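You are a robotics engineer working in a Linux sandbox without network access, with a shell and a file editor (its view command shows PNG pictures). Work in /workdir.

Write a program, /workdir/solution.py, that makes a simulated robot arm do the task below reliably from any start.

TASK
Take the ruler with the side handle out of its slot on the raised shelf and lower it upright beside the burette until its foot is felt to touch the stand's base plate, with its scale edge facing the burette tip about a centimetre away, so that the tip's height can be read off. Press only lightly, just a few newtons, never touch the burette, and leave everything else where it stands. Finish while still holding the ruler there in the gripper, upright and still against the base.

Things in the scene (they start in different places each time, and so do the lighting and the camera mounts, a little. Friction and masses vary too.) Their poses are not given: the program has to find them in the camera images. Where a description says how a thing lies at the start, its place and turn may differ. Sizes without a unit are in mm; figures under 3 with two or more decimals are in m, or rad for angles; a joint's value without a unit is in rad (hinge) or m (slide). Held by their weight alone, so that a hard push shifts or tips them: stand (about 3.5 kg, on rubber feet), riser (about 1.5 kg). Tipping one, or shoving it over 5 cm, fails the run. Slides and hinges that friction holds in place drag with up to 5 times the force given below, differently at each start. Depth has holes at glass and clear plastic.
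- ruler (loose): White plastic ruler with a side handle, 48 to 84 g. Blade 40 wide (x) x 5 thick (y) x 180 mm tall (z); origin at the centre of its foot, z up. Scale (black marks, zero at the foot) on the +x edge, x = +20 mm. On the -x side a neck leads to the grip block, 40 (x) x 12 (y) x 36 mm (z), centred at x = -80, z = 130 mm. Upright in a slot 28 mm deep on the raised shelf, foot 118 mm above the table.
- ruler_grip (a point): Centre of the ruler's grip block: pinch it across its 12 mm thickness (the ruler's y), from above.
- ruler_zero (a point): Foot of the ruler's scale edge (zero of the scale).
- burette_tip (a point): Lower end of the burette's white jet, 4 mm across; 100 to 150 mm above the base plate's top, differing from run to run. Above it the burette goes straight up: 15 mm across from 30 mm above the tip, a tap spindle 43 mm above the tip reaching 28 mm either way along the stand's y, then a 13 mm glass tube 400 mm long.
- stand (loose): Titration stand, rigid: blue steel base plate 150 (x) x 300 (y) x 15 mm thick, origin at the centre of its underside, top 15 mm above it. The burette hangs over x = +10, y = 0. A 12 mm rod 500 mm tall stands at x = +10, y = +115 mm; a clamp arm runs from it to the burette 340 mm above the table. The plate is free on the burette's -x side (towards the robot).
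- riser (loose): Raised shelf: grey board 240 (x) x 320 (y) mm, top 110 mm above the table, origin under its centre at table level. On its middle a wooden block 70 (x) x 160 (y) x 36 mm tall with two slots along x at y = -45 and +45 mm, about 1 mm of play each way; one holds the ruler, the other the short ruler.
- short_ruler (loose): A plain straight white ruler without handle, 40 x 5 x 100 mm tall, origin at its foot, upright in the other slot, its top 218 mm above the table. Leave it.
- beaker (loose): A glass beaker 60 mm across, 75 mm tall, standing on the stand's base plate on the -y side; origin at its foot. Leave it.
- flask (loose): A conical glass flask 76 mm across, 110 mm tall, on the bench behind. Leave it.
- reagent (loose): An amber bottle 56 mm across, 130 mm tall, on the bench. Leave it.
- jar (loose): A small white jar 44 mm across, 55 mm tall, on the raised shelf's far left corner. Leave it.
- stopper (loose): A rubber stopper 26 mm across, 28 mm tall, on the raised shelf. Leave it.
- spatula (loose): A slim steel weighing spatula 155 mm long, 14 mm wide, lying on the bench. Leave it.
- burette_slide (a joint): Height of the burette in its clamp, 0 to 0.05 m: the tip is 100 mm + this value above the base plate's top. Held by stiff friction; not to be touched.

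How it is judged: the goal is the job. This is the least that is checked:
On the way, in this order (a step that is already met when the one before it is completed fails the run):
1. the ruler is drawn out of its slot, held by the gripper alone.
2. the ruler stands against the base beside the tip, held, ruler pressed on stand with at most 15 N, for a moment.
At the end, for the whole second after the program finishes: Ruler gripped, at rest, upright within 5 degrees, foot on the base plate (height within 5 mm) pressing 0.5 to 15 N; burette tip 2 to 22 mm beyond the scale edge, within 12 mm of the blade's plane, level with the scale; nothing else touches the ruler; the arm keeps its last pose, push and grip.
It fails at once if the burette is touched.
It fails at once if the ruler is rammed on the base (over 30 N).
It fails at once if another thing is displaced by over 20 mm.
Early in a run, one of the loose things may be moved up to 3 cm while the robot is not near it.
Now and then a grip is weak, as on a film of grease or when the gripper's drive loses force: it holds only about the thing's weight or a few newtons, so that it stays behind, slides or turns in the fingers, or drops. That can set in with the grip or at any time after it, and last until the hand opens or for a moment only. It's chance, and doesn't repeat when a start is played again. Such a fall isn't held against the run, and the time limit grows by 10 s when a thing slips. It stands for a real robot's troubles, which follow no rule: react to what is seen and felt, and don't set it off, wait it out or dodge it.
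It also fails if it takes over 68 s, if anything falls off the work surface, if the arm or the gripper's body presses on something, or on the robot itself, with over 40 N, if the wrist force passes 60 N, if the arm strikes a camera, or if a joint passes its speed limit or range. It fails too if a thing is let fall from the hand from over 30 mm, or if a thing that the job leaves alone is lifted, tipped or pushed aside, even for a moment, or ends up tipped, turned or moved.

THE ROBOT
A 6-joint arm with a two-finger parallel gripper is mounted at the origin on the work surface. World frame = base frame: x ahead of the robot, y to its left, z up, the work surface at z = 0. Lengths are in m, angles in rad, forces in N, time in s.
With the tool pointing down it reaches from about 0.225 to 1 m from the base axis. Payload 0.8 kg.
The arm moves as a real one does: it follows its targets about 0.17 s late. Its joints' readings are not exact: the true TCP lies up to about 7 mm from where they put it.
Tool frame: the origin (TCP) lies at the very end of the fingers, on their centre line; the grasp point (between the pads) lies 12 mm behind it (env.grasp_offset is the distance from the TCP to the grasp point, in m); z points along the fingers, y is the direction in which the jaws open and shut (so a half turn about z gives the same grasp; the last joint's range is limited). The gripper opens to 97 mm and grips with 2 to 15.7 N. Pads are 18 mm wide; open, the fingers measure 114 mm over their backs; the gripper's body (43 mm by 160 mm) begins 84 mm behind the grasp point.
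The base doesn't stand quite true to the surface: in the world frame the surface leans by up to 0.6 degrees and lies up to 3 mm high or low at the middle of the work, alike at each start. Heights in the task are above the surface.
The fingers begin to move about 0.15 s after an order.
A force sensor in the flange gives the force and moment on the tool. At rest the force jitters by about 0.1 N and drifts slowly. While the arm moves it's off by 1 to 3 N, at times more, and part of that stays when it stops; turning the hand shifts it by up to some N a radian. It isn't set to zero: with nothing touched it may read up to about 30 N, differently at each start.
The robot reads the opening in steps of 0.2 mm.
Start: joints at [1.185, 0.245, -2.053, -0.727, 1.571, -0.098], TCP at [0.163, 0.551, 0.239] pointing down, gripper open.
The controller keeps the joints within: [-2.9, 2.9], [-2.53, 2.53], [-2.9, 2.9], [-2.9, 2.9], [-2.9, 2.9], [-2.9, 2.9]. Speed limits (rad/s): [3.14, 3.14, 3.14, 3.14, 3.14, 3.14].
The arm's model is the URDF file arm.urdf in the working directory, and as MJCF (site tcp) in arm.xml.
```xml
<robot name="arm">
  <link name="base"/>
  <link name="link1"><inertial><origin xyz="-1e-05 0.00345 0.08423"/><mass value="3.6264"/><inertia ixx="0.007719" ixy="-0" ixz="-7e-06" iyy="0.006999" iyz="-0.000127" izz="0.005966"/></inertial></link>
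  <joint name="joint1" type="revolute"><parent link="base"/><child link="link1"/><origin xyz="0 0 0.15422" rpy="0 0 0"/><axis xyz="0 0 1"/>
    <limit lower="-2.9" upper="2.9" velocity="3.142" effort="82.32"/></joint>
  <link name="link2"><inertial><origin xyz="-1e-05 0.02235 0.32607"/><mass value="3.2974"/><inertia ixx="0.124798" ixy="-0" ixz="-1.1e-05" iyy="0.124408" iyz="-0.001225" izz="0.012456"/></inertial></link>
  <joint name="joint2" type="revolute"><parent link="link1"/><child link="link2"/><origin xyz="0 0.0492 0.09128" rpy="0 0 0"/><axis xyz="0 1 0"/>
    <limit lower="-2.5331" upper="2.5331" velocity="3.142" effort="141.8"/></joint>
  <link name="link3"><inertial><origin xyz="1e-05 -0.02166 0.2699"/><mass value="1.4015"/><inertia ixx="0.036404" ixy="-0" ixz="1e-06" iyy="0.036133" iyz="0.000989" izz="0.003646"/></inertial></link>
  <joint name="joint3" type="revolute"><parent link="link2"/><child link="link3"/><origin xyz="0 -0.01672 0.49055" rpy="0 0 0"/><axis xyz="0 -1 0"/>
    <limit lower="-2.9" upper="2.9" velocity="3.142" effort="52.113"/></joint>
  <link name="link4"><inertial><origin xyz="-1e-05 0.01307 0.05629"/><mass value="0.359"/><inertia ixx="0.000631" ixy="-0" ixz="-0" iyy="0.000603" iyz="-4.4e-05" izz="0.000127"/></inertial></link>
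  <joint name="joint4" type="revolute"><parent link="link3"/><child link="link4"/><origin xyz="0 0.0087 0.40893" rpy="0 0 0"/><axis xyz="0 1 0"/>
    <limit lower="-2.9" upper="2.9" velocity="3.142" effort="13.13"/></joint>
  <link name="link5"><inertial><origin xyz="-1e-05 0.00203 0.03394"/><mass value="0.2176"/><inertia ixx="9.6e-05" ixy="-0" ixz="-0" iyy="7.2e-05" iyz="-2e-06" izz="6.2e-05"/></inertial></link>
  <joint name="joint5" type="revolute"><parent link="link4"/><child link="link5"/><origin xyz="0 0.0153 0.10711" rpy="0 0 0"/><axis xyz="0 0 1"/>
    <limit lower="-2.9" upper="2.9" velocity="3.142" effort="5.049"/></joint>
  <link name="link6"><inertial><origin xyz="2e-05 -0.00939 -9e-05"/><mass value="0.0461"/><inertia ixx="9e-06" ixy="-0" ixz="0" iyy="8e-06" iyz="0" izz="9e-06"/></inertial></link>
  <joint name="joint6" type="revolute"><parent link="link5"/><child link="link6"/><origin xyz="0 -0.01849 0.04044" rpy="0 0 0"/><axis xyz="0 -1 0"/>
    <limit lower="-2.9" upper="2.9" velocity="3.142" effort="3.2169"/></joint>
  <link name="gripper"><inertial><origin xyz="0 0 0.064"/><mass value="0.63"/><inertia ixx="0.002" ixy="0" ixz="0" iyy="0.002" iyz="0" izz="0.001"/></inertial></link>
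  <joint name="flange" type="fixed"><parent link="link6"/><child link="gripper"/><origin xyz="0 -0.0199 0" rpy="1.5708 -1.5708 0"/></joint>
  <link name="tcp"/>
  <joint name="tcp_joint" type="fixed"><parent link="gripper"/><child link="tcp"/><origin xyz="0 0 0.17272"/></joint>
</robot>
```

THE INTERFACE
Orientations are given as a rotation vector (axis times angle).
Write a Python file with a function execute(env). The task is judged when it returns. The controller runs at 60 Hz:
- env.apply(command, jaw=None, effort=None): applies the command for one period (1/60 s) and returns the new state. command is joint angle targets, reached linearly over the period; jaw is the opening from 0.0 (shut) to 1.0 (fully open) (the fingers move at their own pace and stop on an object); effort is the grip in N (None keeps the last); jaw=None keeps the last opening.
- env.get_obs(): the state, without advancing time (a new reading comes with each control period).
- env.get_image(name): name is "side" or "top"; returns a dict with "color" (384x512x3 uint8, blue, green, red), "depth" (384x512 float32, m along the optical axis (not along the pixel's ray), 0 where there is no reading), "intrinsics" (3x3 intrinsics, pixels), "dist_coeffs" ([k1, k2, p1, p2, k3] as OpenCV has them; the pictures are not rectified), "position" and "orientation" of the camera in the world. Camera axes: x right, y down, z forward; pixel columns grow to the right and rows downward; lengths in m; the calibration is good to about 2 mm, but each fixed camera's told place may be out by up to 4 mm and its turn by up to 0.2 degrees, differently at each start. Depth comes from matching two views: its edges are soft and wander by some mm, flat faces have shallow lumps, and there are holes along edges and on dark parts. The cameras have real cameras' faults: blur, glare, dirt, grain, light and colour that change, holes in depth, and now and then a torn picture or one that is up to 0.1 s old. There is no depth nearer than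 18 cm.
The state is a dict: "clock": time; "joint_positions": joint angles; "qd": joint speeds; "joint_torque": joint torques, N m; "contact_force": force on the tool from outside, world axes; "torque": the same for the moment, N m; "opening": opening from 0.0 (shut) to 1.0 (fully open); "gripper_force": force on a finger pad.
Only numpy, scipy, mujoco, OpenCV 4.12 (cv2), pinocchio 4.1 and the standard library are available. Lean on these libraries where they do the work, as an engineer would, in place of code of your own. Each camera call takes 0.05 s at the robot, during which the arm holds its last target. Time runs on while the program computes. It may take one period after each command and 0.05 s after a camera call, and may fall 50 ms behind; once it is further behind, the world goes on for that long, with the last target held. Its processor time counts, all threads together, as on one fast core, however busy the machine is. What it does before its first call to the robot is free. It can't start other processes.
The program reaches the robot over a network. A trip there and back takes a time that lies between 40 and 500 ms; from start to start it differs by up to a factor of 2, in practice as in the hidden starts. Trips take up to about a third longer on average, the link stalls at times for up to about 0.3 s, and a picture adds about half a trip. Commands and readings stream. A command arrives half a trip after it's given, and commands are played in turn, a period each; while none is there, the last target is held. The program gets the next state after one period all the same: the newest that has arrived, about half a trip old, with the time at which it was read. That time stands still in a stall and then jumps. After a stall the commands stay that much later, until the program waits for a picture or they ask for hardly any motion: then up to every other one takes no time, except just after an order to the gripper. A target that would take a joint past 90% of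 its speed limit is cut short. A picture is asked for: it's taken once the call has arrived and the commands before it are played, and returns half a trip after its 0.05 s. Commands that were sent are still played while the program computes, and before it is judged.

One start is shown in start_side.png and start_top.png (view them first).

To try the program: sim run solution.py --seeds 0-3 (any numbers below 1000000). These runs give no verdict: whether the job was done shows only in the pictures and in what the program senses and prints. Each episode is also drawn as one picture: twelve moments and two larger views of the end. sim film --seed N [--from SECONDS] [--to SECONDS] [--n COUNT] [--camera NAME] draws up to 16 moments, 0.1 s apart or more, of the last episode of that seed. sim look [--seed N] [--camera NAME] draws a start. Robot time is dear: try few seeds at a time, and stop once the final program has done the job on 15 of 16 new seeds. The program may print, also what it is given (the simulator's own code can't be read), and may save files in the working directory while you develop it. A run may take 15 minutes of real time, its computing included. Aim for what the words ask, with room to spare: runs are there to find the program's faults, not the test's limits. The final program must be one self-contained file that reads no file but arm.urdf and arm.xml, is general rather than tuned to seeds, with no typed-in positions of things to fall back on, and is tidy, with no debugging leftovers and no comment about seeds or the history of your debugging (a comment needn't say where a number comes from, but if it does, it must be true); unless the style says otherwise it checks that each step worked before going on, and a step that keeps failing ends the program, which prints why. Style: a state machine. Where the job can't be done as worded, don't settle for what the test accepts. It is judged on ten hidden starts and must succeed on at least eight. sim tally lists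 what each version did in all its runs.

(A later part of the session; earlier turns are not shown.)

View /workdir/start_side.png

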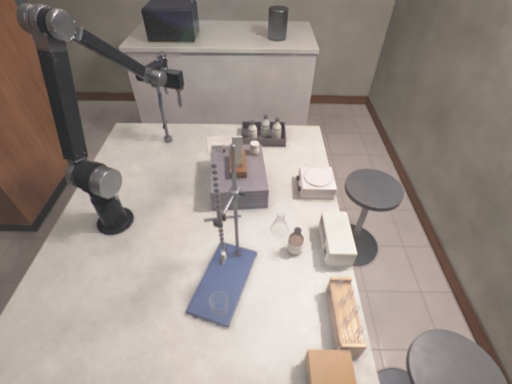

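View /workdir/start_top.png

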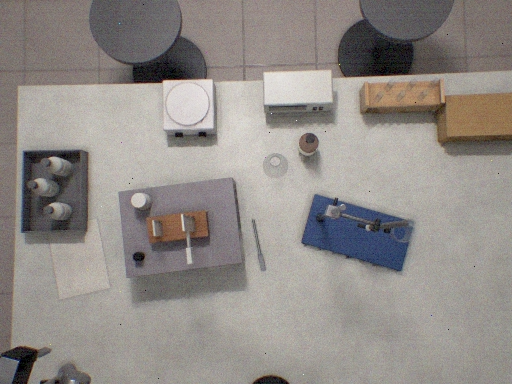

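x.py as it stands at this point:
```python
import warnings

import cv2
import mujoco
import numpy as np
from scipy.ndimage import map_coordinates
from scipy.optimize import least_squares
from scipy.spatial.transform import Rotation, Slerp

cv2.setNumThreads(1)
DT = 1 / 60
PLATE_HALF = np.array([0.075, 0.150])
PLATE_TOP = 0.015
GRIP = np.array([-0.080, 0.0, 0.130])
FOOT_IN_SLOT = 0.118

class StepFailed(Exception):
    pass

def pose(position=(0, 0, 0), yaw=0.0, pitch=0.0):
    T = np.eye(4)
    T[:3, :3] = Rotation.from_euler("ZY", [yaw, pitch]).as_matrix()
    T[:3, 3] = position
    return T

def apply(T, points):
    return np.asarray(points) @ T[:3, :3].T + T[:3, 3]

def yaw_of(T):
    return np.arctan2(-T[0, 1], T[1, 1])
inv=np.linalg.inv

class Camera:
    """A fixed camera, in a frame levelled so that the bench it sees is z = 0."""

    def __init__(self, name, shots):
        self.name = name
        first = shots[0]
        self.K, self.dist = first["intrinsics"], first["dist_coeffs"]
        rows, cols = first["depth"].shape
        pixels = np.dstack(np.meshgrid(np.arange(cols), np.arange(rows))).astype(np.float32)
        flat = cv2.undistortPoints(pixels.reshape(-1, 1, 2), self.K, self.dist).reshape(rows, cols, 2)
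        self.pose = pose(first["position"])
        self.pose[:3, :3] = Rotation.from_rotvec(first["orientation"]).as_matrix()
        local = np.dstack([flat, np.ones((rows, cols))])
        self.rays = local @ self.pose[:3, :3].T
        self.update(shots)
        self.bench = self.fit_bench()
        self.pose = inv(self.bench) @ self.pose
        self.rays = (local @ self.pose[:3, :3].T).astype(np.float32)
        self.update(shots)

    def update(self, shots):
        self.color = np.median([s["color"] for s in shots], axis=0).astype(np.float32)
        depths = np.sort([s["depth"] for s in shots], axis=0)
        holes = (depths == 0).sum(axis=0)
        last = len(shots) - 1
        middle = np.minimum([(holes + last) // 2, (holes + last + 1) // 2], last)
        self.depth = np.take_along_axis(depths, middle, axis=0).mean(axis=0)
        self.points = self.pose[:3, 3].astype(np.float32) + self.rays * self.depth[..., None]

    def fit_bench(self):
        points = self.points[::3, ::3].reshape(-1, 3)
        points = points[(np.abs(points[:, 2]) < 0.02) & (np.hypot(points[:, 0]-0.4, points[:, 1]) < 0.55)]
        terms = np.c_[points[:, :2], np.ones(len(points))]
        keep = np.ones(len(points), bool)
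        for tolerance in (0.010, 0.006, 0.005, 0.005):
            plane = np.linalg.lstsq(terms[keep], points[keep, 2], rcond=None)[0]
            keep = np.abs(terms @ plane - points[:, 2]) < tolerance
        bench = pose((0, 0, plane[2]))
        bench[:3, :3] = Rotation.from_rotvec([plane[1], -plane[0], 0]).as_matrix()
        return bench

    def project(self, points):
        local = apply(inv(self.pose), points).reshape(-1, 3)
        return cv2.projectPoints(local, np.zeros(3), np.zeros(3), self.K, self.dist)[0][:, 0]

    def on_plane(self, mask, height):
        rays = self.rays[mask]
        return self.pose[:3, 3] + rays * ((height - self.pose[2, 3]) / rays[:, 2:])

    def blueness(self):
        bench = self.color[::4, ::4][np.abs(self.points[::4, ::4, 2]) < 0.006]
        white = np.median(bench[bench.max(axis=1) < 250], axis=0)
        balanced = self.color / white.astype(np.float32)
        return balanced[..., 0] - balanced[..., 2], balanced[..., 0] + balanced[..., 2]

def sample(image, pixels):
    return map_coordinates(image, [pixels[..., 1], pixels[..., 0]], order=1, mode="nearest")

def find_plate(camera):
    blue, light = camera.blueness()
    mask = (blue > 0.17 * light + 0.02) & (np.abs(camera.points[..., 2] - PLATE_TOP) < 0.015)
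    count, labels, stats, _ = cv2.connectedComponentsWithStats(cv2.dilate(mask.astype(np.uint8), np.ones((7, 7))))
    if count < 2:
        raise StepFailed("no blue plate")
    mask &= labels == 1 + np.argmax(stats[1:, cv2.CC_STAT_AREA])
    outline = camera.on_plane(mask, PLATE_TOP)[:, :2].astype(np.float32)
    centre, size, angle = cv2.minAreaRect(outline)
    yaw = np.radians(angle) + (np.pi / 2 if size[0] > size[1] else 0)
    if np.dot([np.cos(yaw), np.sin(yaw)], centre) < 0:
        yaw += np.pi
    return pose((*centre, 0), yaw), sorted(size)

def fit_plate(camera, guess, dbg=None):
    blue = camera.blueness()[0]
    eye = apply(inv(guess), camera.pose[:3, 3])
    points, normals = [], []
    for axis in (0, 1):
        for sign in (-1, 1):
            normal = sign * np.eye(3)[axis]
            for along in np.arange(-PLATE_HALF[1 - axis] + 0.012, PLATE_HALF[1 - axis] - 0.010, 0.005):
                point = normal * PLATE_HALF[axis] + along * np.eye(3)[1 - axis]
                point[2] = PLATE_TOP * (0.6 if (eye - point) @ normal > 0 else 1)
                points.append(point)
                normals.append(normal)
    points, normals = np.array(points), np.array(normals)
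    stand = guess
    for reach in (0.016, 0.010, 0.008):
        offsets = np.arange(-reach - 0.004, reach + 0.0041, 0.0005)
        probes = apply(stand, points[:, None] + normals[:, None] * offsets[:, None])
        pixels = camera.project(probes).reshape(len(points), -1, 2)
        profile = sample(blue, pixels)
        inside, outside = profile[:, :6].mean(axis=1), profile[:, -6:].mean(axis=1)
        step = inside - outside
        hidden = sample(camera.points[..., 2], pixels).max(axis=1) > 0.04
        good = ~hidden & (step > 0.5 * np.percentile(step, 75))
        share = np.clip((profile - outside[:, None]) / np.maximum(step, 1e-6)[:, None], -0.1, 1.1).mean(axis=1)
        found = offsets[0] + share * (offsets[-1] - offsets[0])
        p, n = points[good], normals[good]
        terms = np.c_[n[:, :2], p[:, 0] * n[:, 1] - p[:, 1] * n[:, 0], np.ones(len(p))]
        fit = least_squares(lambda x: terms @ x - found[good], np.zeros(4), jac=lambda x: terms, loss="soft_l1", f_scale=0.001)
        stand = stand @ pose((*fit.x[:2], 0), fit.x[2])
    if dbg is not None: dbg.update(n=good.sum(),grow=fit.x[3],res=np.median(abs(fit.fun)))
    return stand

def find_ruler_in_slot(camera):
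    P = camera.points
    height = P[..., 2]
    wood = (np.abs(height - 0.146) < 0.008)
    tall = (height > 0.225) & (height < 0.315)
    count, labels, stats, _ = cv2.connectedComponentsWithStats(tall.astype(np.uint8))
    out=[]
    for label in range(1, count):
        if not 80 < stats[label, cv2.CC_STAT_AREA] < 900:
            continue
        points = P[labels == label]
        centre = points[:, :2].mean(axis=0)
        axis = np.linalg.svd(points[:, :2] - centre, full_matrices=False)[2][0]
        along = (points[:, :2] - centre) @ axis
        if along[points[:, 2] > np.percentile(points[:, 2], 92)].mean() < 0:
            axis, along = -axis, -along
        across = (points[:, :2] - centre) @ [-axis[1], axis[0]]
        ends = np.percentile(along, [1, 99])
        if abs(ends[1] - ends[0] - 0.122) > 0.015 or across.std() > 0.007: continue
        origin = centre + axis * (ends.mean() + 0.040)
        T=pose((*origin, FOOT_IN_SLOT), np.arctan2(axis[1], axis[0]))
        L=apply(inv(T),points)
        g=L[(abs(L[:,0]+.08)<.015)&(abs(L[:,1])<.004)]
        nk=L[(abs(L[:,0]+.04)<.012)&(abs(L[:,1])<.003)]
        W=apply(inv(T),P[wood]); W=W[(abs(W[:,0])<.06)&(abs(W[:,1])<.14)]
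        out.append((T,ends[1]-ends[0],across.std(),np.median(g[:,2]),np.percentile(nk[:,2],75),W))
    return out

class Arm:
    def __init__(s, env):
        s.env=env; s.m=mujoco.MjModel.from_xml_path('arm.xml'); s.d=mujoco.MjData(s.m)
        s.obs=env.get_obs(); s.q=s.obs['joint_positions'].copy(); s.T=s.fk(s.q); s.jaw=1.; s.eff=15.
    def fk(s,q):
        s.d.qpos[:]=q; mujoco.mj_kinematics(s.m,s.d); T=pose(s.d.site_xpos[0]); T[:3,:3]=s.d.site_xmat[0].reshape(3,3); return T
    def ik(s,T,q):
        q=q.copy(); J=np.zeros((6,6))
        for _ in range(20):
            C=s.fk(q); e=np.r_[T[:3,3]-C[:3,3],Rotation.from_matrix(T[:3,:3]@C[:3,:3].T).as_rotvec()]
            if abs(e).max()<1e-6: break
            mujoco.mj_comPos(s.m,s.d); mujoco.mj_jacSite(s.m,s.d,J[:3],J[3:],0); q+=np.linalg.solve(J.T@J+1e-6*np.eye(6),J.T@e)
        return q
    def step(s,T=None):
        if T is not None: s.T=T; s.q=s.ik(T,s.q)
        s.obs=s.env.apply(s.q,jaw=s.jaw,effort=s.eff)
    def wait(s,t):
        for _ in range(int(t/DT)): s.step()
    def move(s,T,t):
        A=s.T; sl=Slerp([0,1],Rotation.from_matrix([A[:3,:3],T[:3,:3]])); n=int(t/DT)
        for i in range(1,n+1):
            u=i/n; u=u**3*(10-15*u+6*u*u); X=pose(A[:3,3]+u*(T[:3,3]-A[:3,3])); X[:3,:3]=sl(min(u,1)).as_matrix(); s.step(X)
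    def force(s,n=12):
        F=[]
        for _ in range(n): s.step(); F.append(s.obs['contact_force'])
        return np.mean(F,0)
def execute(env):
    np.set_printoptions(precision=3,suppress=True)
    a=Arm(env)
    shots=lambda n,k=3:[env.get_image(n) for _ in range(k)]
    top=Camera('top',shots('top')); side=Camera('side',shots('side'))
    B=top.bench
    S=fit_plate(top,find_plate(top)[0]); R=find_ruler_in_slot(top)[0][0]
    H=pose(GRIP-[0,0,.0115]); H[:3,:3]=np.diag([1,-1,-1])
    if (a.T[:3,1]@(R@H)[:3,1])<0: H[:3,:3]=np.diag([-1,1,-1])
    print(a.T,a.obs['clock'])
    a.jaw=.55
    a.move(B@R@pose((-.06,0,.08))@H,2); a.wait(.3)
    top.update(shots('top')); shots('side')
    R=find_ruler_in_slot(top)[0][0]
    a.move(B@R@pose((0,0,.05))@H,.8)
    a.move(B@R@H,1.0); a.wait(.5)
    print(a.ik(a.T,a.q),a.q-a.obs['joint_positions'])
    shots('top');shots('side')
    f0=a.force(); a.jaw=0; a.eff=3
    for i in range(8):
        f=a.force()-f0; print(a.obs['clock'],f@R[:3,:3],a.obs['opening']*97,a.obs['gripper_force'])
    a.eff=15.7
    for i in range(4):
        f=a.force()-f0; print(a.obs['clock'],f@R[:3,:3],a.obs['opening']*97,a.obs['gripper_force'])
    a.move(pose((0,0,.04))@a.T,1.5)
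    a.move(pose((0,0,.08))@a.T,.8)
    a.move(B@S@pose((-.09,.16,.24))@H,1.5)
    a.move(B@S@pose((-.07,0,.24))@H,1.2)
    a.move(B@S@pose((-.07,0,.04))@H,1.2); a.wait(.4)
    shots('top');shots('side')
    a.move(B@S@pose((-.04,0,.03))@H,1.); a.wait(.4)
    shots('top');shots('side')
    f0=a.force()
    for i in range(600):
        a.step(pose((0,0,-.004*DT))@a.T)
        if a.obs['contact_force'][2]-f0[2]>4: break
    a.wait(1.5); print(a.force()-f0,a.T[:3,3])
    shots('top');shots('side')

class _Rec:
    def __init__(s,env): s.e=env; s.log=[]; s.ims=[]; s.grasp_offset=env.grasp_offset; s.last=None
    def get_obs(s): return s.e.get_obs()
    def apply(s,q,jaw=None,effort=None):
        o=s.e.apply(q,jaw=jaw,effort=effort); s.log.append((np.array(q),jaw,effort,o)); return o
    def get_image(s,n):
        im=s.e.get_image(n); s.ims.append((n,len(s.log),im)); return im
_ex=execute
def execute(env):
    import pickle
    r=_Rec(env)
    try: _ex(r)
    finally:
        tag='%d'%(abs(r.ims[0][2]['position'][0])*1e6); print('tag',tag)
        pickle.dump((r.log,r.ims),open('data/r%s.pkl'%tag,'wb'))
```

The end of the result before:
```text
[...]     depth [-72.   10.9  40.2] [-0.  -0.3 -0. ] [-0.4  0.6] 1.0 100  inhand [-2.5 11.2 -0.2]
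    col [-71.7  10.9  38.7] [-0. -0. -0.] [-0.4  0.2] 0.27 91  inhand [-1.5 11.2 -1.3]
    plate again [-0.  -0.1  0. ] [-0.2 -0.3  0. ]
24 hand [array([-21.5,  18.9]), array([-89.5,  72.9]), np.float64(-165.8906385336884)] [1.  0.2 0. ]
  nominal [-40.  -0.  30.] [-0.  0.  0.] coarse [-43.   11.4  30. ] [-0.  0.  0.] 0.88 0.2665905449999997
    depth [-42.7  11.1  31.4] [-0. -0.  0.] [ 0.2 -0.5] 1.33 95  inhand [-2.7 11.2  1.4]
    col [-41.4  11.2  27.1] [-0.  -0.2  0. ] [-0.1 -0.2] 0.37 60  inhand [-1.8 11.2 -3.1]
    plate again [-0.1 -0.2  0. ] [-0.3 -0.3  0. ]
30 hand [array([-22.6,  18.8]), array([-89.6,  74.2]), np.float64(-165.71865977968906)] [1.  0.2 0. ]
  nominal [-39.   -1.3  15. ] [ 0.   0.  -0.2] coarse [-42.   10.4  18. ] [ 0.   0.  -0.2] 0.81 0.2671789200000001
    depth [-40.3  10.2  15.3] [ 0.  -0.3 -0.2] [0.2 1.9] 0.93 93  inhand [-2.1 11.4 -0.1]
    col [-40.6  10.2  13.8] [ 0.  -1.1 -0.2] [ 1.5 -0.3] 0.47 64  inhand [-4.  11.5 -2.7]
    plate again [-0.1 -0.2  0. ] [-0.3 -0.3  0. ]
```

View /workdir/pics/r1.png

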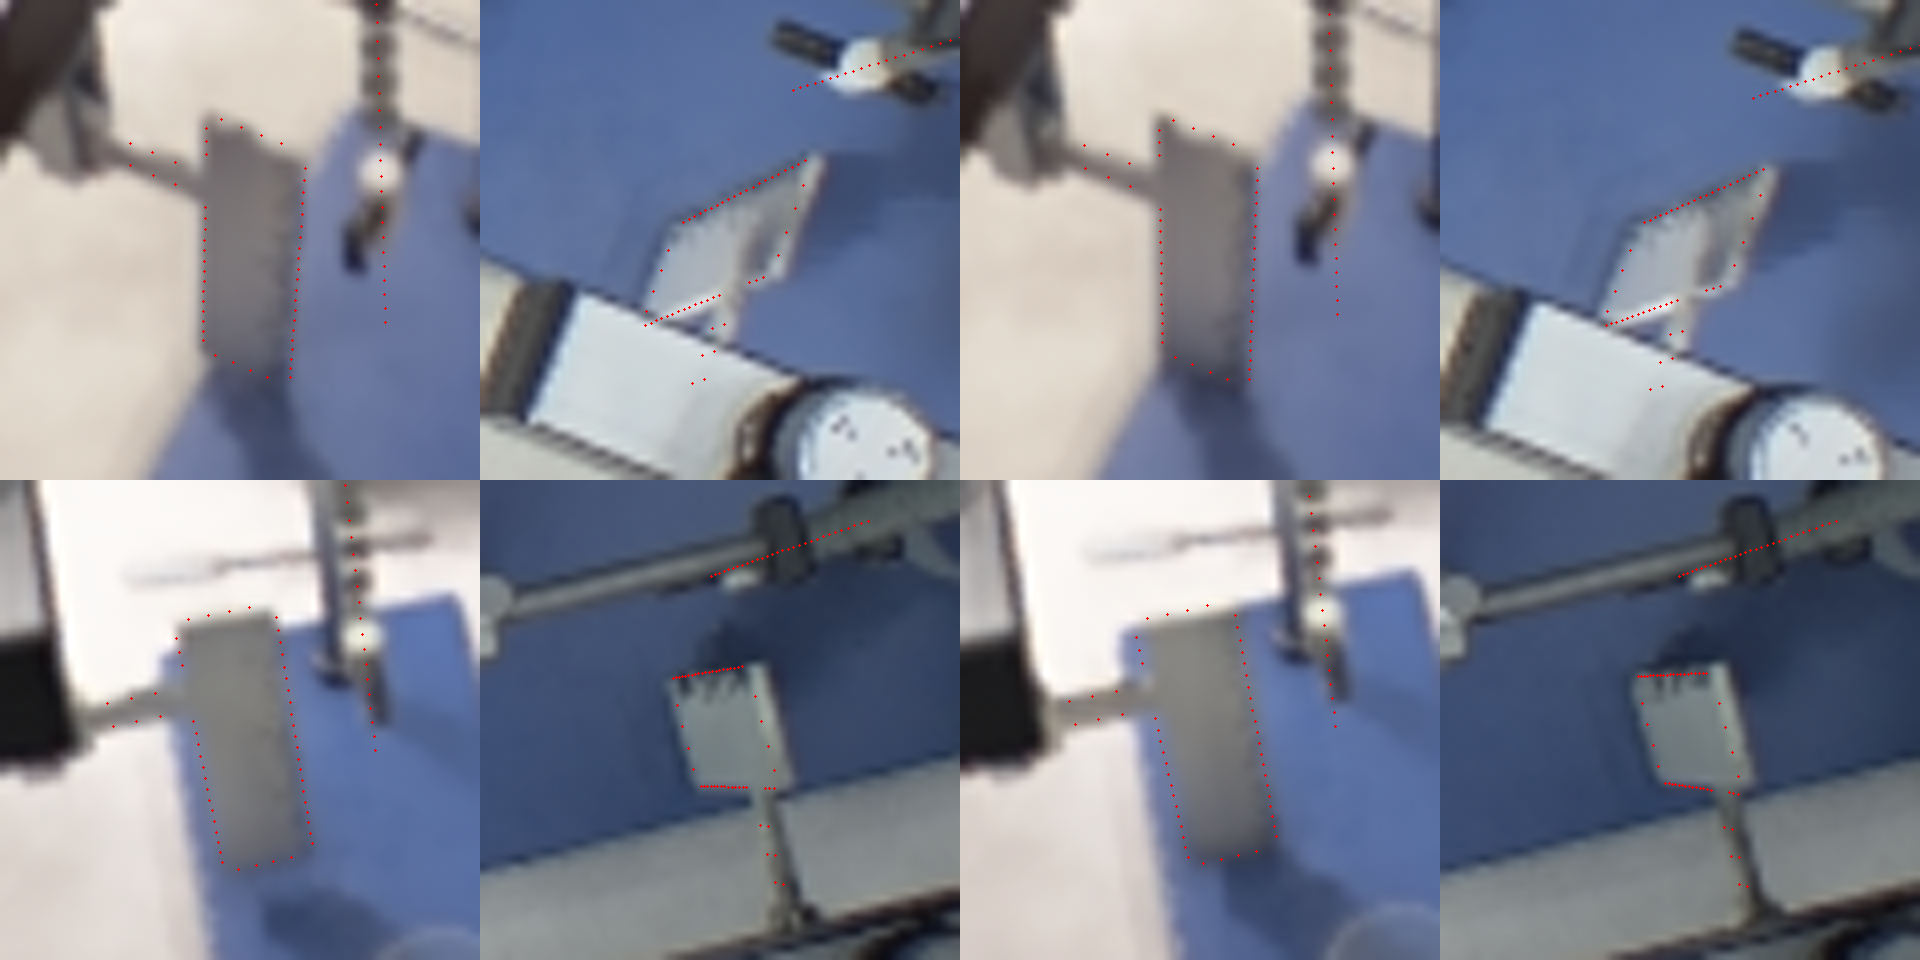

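```bash
cd /workdir; cat > lg.py <<'E'
import pickle,sys
exec(open('p_head.py').read());exec(open('p_x.py').read())
np.set_printoptions(precision=3,suppress=True,linewidth=170)
class E:
    def get_obs(s): return {'joint_positions':np.zeros(6)}
a=Arm(E())
log,ims=pickle.load(open('data/r%s.pkl'%sys.argv[1],'rb'))
t0,t1,st=float(sys.argv[2]),float(sys.argv[3]),int(sys.argv[4])
I=[i for i,l in enumerate(log) if t0<=l[3]['clock']<=t1]
f0=np.mean([log[i][3]['contact_force'] for i in I[:8]],0);m0=np.mean([log[i][3]['torque'] for i in I[:8]],0)
for i in I[::st]:
    q,j,e,o=log[i]; T=a.fk(q); y=T[:3,1]*np.sign(T[1,1]); R=np.c_[np.cross(y,[0,0,1]),y,[0,0,1]]
    print('%.2f'%o['clock'],(T[:3,3]*1e3).round(1),((a.fk(o['joint_positions'])-T)[:3,3]@R*1e3).round(1),((o['contact_force']-f0)@R).round(1),(o['torque']-m0)@R,round(o['opening']*97,1),round(o['gripper_force'],1),j,e)
E
python3 lg.py 454600 7.2 14 6;python3 lg.py 454600 19 26 12
```

```text
7.20 [472.7 329.8 238.2] [ 0.  -0.1  0. ] [ 0.1  0.1 -0.1] [ 0.002  0.002 -0.005] 53.4 0.0 0.55 15.0
7.30 [472.7 329.8 238.2] [ 0.  -0.1  0. ] [0.1 0.  0. ] [ 0.007 -0.001  0.   ] 53.4 0.0 0 3
7.39 [472.7 329.8 238.2] [ 0.  -0.1  0. ] [ 0.  -0.1  0.1] [-0.004 -0.003  0.006] 53.4 0.0 0 3
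7.50 [472.7 329.8 238.2] [ 0.  -0.1  0. ] [ 0.1 -0.2  0.1] [ 0.002  0.001 -0.001] 53.1 0.0 0 3
7.60 [472.7 329.8 238.2] [ 0.  -0.1  0. ] [-0.  -0.1  0.1] [ 0.001  0.001 -0.001] 43.1 0.0 0 3
7.70 [472.7 329.8 238.2] [ 0.  -0.1  0. ] [ 0.  -0.1  0.1] [ 0.    -0.002 -0.   ] 28.8 0.0 0 3
7.80 [472.7 329.8 238.2] [ 0.  -0.1  0. ] [0.2 0.  0. ] [-0.003  0.002  0.003] 14.0 0.0 0 3
7.90 [472.7 329.8 238.2] [ 0. -0.  0.] [-0.   0.3  0.2] [ 0.082 -0.012  0.021] 12.1 3.0 0 3
8.00 [472.7 329.8 238.2] [ 0. -0.  0.] [0.  0.3 0.2] [ 0.085 -0.012  0.022] 12.1 3.0 0 3
8.10 [472.7 329.8 238.2] [ 0. -0.  0.] [0.3 0.6 0.1] [ 0.123 -0.01   0.024] 12.1 3.0 0 3
8.20 [472.7 329.8 238.2] [ 0. -0.  0.] [ 0.3  0.3 -0.1] [ 0.119 -0.008  0.021] 12.1 3.0 0 3
8.30 [472.7 329.8 238.2] [ 0. -0.  0.] [ 0.3  0.4 -0.1] [ 0.121 -0.008  0.018] 12.1 3.0 0 3
8.40 [472.7 329.8 238.2] [ 0. -0.  0.] [ 0.1  0.2 -0. ] [ 0.127 -0.019  0.023] 12.1 3.0 0 3
8.50 [472.7 329.8 238.2] [ 0. -0.  0.] [ 0.3  0.4 -0. ] [ 0.127 -0.011  0.024] 12.1 3.0 0 3
8.60 [472.7 329.8 238.2] [ 0. -0.  0.] [0.1 0.3 0.1] [ 0.122 -0.015  0.027] 12.1 3.0 0 3
8.70 [472.7 329.8 238.2] [ 0. -0.  0.] [ 0.2  0.4 -0. ] [ 0.12  -0.006  0.032] 12.1 3.0 0 3
8.80 [472.7 329.8 238.2] [ 0. -0.  0.] [0.2 0.3 0.1] [ 0.127 -0.012  0.024] 12.1 3.0 0 3
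8.90 [472.7 329.8 238.2] [ 0. -0.  0.] [ 0.   0.4 -0.1] [ 0.125 -0.013  0.022] 12.1 3.0 0 15.7
9.00 [472.7 329.8 238.2] [-0.   0.1  0. ] [ 0.3  0.9 -0.2] [ 0.304 -0.048  0.055] 12.0 15.7 0 15.7
9.10 [472.7 329.8 238.2] [-0.   0.1  0. ] [ 0.1  0.9 -0.1] [ 0.292 -0.027  0.062] 12.0 15.7 0 15.7
9.20 [472.7 329.8 238.2] [-0.   0.1  0. ] [ 0.1  0.8 -0.2] [ 0.294 -0.027  0.055] 12.0 15.7 0 15.7
9.29 [472.7 329.8 238.2] [-0.   0.1  0. ] [ 0.3  0.7 -0.3] [ 0.297 -0.021  0.06 ] 12.0 15.7 0 15.7
9.40 [472.7 329.8 238.2] [-0.   0.1  0. ] [ 0.3  0.7 -0.2] [ 0.292 -0.027  0.063] 12.0 15.7 0 15.7
9.45 [472.7 329.8 238.2] [-0.   0.1  0. ] [ 0.2  0.8 -0.2] [ 0.297 -0.031  0.062] 12.0 15.7 0 15.7
9.60 [472.7 329.8 238.2] [-0.   0.1  0. ] [ 0.2  0.7 -0.1] [ 0.294 -0.031  0.053] 12.0 15.7 0 15.7
9.70 [472.7 329.8 238.2] [-0.   0.1  0. ] [ 0.1  0.7 -0. ] [ 0.291 -0.028  0.056] 12.0 15.7 0 15.7
9.80 [472.7 329.8 238.3] [-0.   0.1 -0.1] [ 0.2  0.9 -0.2] [ 0.296 -0.025  0.062] 12.0 15.7 0 15.7
9.90 [472.7 329.8 239.1] [-0.   0.1 -0.9] [ 0.1  0.9 -0.2] [ 0.29  -0.025  0.057] 12.0 15.7 0 15.7
10.00 [472.7 329.8 240.8] [-0.   0.1 -2.7] [ 0.2  0.7 -0.1] [ 0.297 -0.023  0.055] 12.0 15.7 0 15.7
10.10 [472.7 329.8 243.6] [-0.   0.1 -5.4] [ 0.   0.6 -0. ] [ 0.287 -0.025  0.056] 12.0 15.7 0 15.7
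10.20 [472.7 329.8 247.2] [-0.9 -0.2 -9.6] [-0.6  1.3  1.5] [0.438 0.08  0.087] 12.0 15.7 0 15.7
10.30 [472.7 329.8 251.6] [ -2.5  -0.9 -14.7] [ 0.7  1.5 -0.8] [ 0.581 -0.128  0.109] 12.1 15.7 0 15.7
10.40 [472.7 329.8 256.5] [ -2.6  -0.9 -15.8] [ 0.2  2.  -1.9] [ 0.528 -0.066  0.104] 12.1 15.7 0 15.7
10.50 [472.7 329.8 261.5] [ -1.5  -0.5 -14.2] [ 0.3  1.4 -1.4] [ 0.467 -0.051  0.091] 12.0 15.7 0 15.7
10.60 [472.7 329.8 266.2] [ -0.8  -0.2 -12.5] [ 0.5  0.9 -1.4] [ 0.387 -0.029  0.075] 12.0 15.7 0 15.7
10.70 [472.7 329.8 270.4] [ -0.5  -0.1 -10.9] [ 0.7  0.8 -1.2] [ 0.347 -0.022  0.067] 12.0 15.7 0 15.7
10.80 [472.7 329.8 273.8] [-0.3 -0.  -9.1] [-0.3  0.5 -1.4] [ 0.298 -0.011  0.051] 12.0 15.7 0 15.7
10.90 [472.7 329.8 276.2] [-0.1 -0.5 -7.1] [-0.1  0.2 -1.3] [0.043 0.053 0.009] 12.0 15.7 0 15.7
11.00 [472.7 329.8 277.6] [-0.  -0.5 -4.9] [ 0.2 -0.1 -1.7] [-0.003  0.034  0.005] 12.0 15.7 0 15.7
11.10 [472.7 329.8 278.1] [ 0.  -0.4 -2.9] [-0.2 -0.7 -1.5] [-0.022  0.042  0.008] 12.0 15.7 0 15.7
11.20 [472.7 329.8 278.2] [ 0.1 -0.4 -1.3] [-0.3 -0.1 -1.7] [-0.02   0.055  0.003] 12.0 15.7 0 15.7
11.30 [472.7 329.8 280.1] [ 0.1 -0.4 -2.5] [-0.5 -0.4 -1.5] [-0.014  0.058  0.006] 12.0 15.7 0 15.7
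11.40 [472.7 329.8 288.3] [  0.   -0.5 -10.2] [-0.5 -0.3 -1.6] [-0.012  0.055  0.002] 12.0 15.7 0 15.7
11.50 [472.7 329.8 303. ] [ -0.3  -0.5 -22.6] [-0.3 -0.2 -2.6] [-0.013  0.046  0.006] 12.0 15.7 0 15.7
11.59 [472.7 329.8 321.3] [ -0.4  -0.5 -34.4] [-0.3  0.1 -1.6] [0.007 0.044 0.004] 12.0 15.7 0 15.7
11.70 [472.7 329.8 338.8] [ -0.1  -0.4 -37.7] [-0.3 -0.6 -1.5] [-0.008  0.035 -0.   ] 12.0 15.7 0 15.7
11.80 [472.7 329.8 351.5] [  0.2  -0.2 -33.6] [-0.  -0.1 -1.2] [-0.004  0.039 -0.002] 12.0 15.7 0 15.7
11.90 [472.7 329.8 357.4] [  0.5  -0.1 -22.6] [ 0.5 -0.6 -1.2] [-0.018  0.028 -0.001] 12.0 15.7 0 15.7
12.00 [472.7 329.8 358.2] [  0.7   0.1 -10.1] [ 0.  -0.7 -1.3] [-0.02   0.052  0.004] 12.0 15.7 0 15.7
12.10 [472.6 327.9 358.2] [ 0.9  1.9 -3.1] [-0.1 -0.3 -1.1] [-0.007  0.044  0.005] 12.0 15.7 0 15.7
12.20 [472.  318.9 358.2] [ 1.8 10.6 -1.2] [ 0.2 -0.1 -1.1] [-0.005  0.038  0.003] 12.0 15.7 0 15.7
12.30 [470.7 299.5 358.2] [ 4.3 28.3  0.2] [-0.4  0.7 -1.9] [0.03  0.064 0.008] 12.0 15.7 0 15.7
12.40 [468.6 268.5 358.3] [ 7.8 51.3  3.3] [-0.4  1.3 -1.1] [0.065 0.028 0.01 ] 12.0 15.7 0 15.7
12.50 [465.9 226.9 358.3] [ 6.4 74.1  2.2] [-0.   1.5 -1.2] [0.057 0.042 0.01 ] 12.0 15.7 0 15.7
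12.60 [462.6 176.9 358.4] [ 2.4 95.3  1.6] [ 0.4  1.3 -0.5] [0.055 0.057 0.009] 12.0 15.7 0 15.7
12.70 [458.9 121.7 358.5] [ -3.6 111.6   1.9] [ 0.  -1.2 -0.9] [0.028 0.058 0.015] 12.0 15.7 0 15.7
12.80 [455.1  65.1 358.6] [-10.4 120.7   2.7] [-0.4 -0.4 -0.9] [-0.004  0.07   0.021] 12.0 15.7 0 15.7
12.90 [451.6  11.2 358.6] [-17.1 121.1   3.1] [ 0.2 -1.5 -1.6] [-0.055  0.088  0.021] 12.0 15.7 0 15.7
13.00 [448.4 -36.3 358.7] [-21.6 113.1   3.3] [ 1.4 -3.  -0.6] [-0.084  0.075  0.03 ] 12.0 15.7 0 15.7
13.10 [445.9 -74.6 358.8] [-22.5  98.1   3.4] [ 1.2 -1.9 -1.4] [-0.128  0.086  0.028] 12.0 15.7 0 15.7
13.20 [ 444.1 -101.7  358.8] [-19.8  77.7   3.3] [ 1.1 -3.7 -0.4] [-0.175  0.097  0.033] 12.0 15.7 0 15.7
13.30 [ 443.  -117.5  358.8] [-15.   54.6   3.3] [ 2.5 -3.9 -1.5] [-0.194  0.082  0.044] 12.0 15.7 0 15.7
13.40 [ 442.6 -123.6  358.8] [-10.9  32.    3.3] [ 1.5 -4.3 -0.7] [-0.224  0.126  0.046] 12.0 15.7 0 15.7
13.50 [ 442.6 -124.3  358.8] [-7.7 14.7  1.9] [ 1.3 -4.2 -1. ] [-0.192  0.11   0.046] 12.0 15.7 0 15.7
13.60 [ 442.3 -125.5  358.8] [-5.1  6.9  1.3] [ 1.5 -4.4 -1.2] [-0.182  0.109  0.044] 12.0 15.7 0 15.7
13.70 [ 440.7 -131.2  358.8] [-3.6  9.   0.9] [ 1.6 -4.1 -1. ] [-0.154  0.114  0.054] 12.0 15.7 0 15.7
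13.80 [ 437.5 -142.8  358.8] [-3.8 18.1  0.4] [ 1.4 -4.  -0.6] [-0.117  0.116  0.051] 12.0 15.7 0 15.7
13.89 [ 432.8 -160.2  358.8] [-4.8 30.8  0.1] [ 1.2 -3.3 -1. ] [-0.095  0.124  0.056] 12.0 15.7 0 15.7
14.00 [ 426.8 -182.1  358.7] [-5.5 41.4  0.1] [ 1.3 -3.  -0.4] [-0.096  0.114  0.047] 12.0 15.7 0 15.7
19.27 [ 427.  -290.6  148.4] [-0.  -0.1  0. ] [ 0.1  0.  -0. ] [ 0.     0.004 -0.004] 12.0 15.7 0 15.7
19.47 [ 427.  -290.6  148.3] [-0.  -0.1  0.1] [-0.1 -0.1  0.1] [0.006 0.006 0.002] 12.0 15.7 0 15.7
19.67 [ 427.  -290.6  147.5] [0.1 0.  0.9] [-0.1  0.2 -0.1] [ 0.011  0.005 -0.003] 12.0 15.7 0 15.7
19.87 [ 427.  -290.6  146.7] [ 0.3 -0.1  1. ] [ 0.2 -0.2  0.2] [0.009 0.001 0.001] 12.0 15.7 0 15.7
20.07 [ 427.  -290.6  145.9] [ 0.6 -0.2  1.2] [0.3 0.3 0.2] [0.015 0.003 0.003] 12.0 15.7 0 15.7
20.27 [ 427.  -290.6  145.1] [ 1.  -0.3  1.5] [0.1 0.4 0.2] [0.012 0.004 0.003] 12.0 15.7 0 15.7
20.47 [ 427.  -290.6  144.3] [ 1.3 -0.4  1.7] [0.3 0.1 0.3] [ 0.012 -0.003  0.004] 12.0 15.7 0 15.7
20.67 [ 427.  -290.6  143.5] [ 1.6 -0.5  1.9] [0.4 0.5 0.2] [ 0.015 -0.002 -0.   ] 12.0 15.7 0 15.7
20.87 [ 427.  -290.6  142.7] [ 1.1 -0.4  1.6] [0.4 0.3 0.2] [ 0.01   0.006 -0.002] 12.0 15.7 0 15.7
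21.07 [ 427.  -290.6  141.9] [ 0.3 -0.1  1.1] [0.4 0.2 0.3] [ 0.009 -0.003  0.003] 12.0 15.7 0 15.7
21.27 [ 427.  -290.6  141.1] [ 0.1 -0.   1. ] [0.3 0.4 0.7] [ 0.013 -0.002  0.005] 12.0 15.7 0 15.7
21.46 [ 427.  -290.6  140.3] [ 0.4 -0.1  1.4] [-0.3  0.7  2.3] [ 0.052 -0.008  0.003] 12.0 15.7 0 15.7
21.67 [ 427.  -290.6  139.8] [ 0.8 -0.2  1.4] [-0.8  0.7  4.8] [ 0.062 -0.026  0.019] 12.0 15.7 0 15.7
21.87 [ 427.  -290.6  139.8] [ 0.5 -0.2  0.6] [-0.7  0.4  5.6] [-0.006 -0.034 -0.005] 12.0 15.7 0 15.7
22.07 [ 427.  -290.6  139.8] [ 0.3 -0.1  0.3] [-0.8  0.3  6.2] [-0.031 -0.003 -0.012] 12.0 15.7 0 15.7
22.15 [ 427.  -290.6  139.8] [ 0.3 -0.1  0.2] [-1.3  0.3  5.8] [-0.028 -0.016 -0.009] 12.0 15.7 0 15.7
22.47 [ 427.  -290.6  139.8] [ 0.3 -0.1  0.2] [-1.3  0.3  5.9] [-0.022 -0.004 -0.01 ] 12.0 15.7 0 15.7
22.67 [ 427.  -290.6  139.8] [ 0.3 -0.1  0.2] [-1.3  0.1  6.1] [-0.024 -0.001 -0.009] 12.0 15.7 0 15.7
22.87 [ 427.  -290.6  139.8] [ 0.2 -0.1  0.2] [-1.   0.6  6.2] [-0.024  0.008 -0.008] 12.0 15.7 0 15.7
23.07 [ 427.  -290.6  139.8] [ 0.3 -0.1  0.2] [-1.3  0.2  6.1] [-0.023  0.005 -0.01 ] 12.0 15.7 0 15.7
23.27 [ 427.  -290.6  139.8] [ 0.3 -0.1  0.2] [-1.1  0.4  6. ] [-0.021  0.002 -0.012] 12.0 15.7 0 15.7
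```

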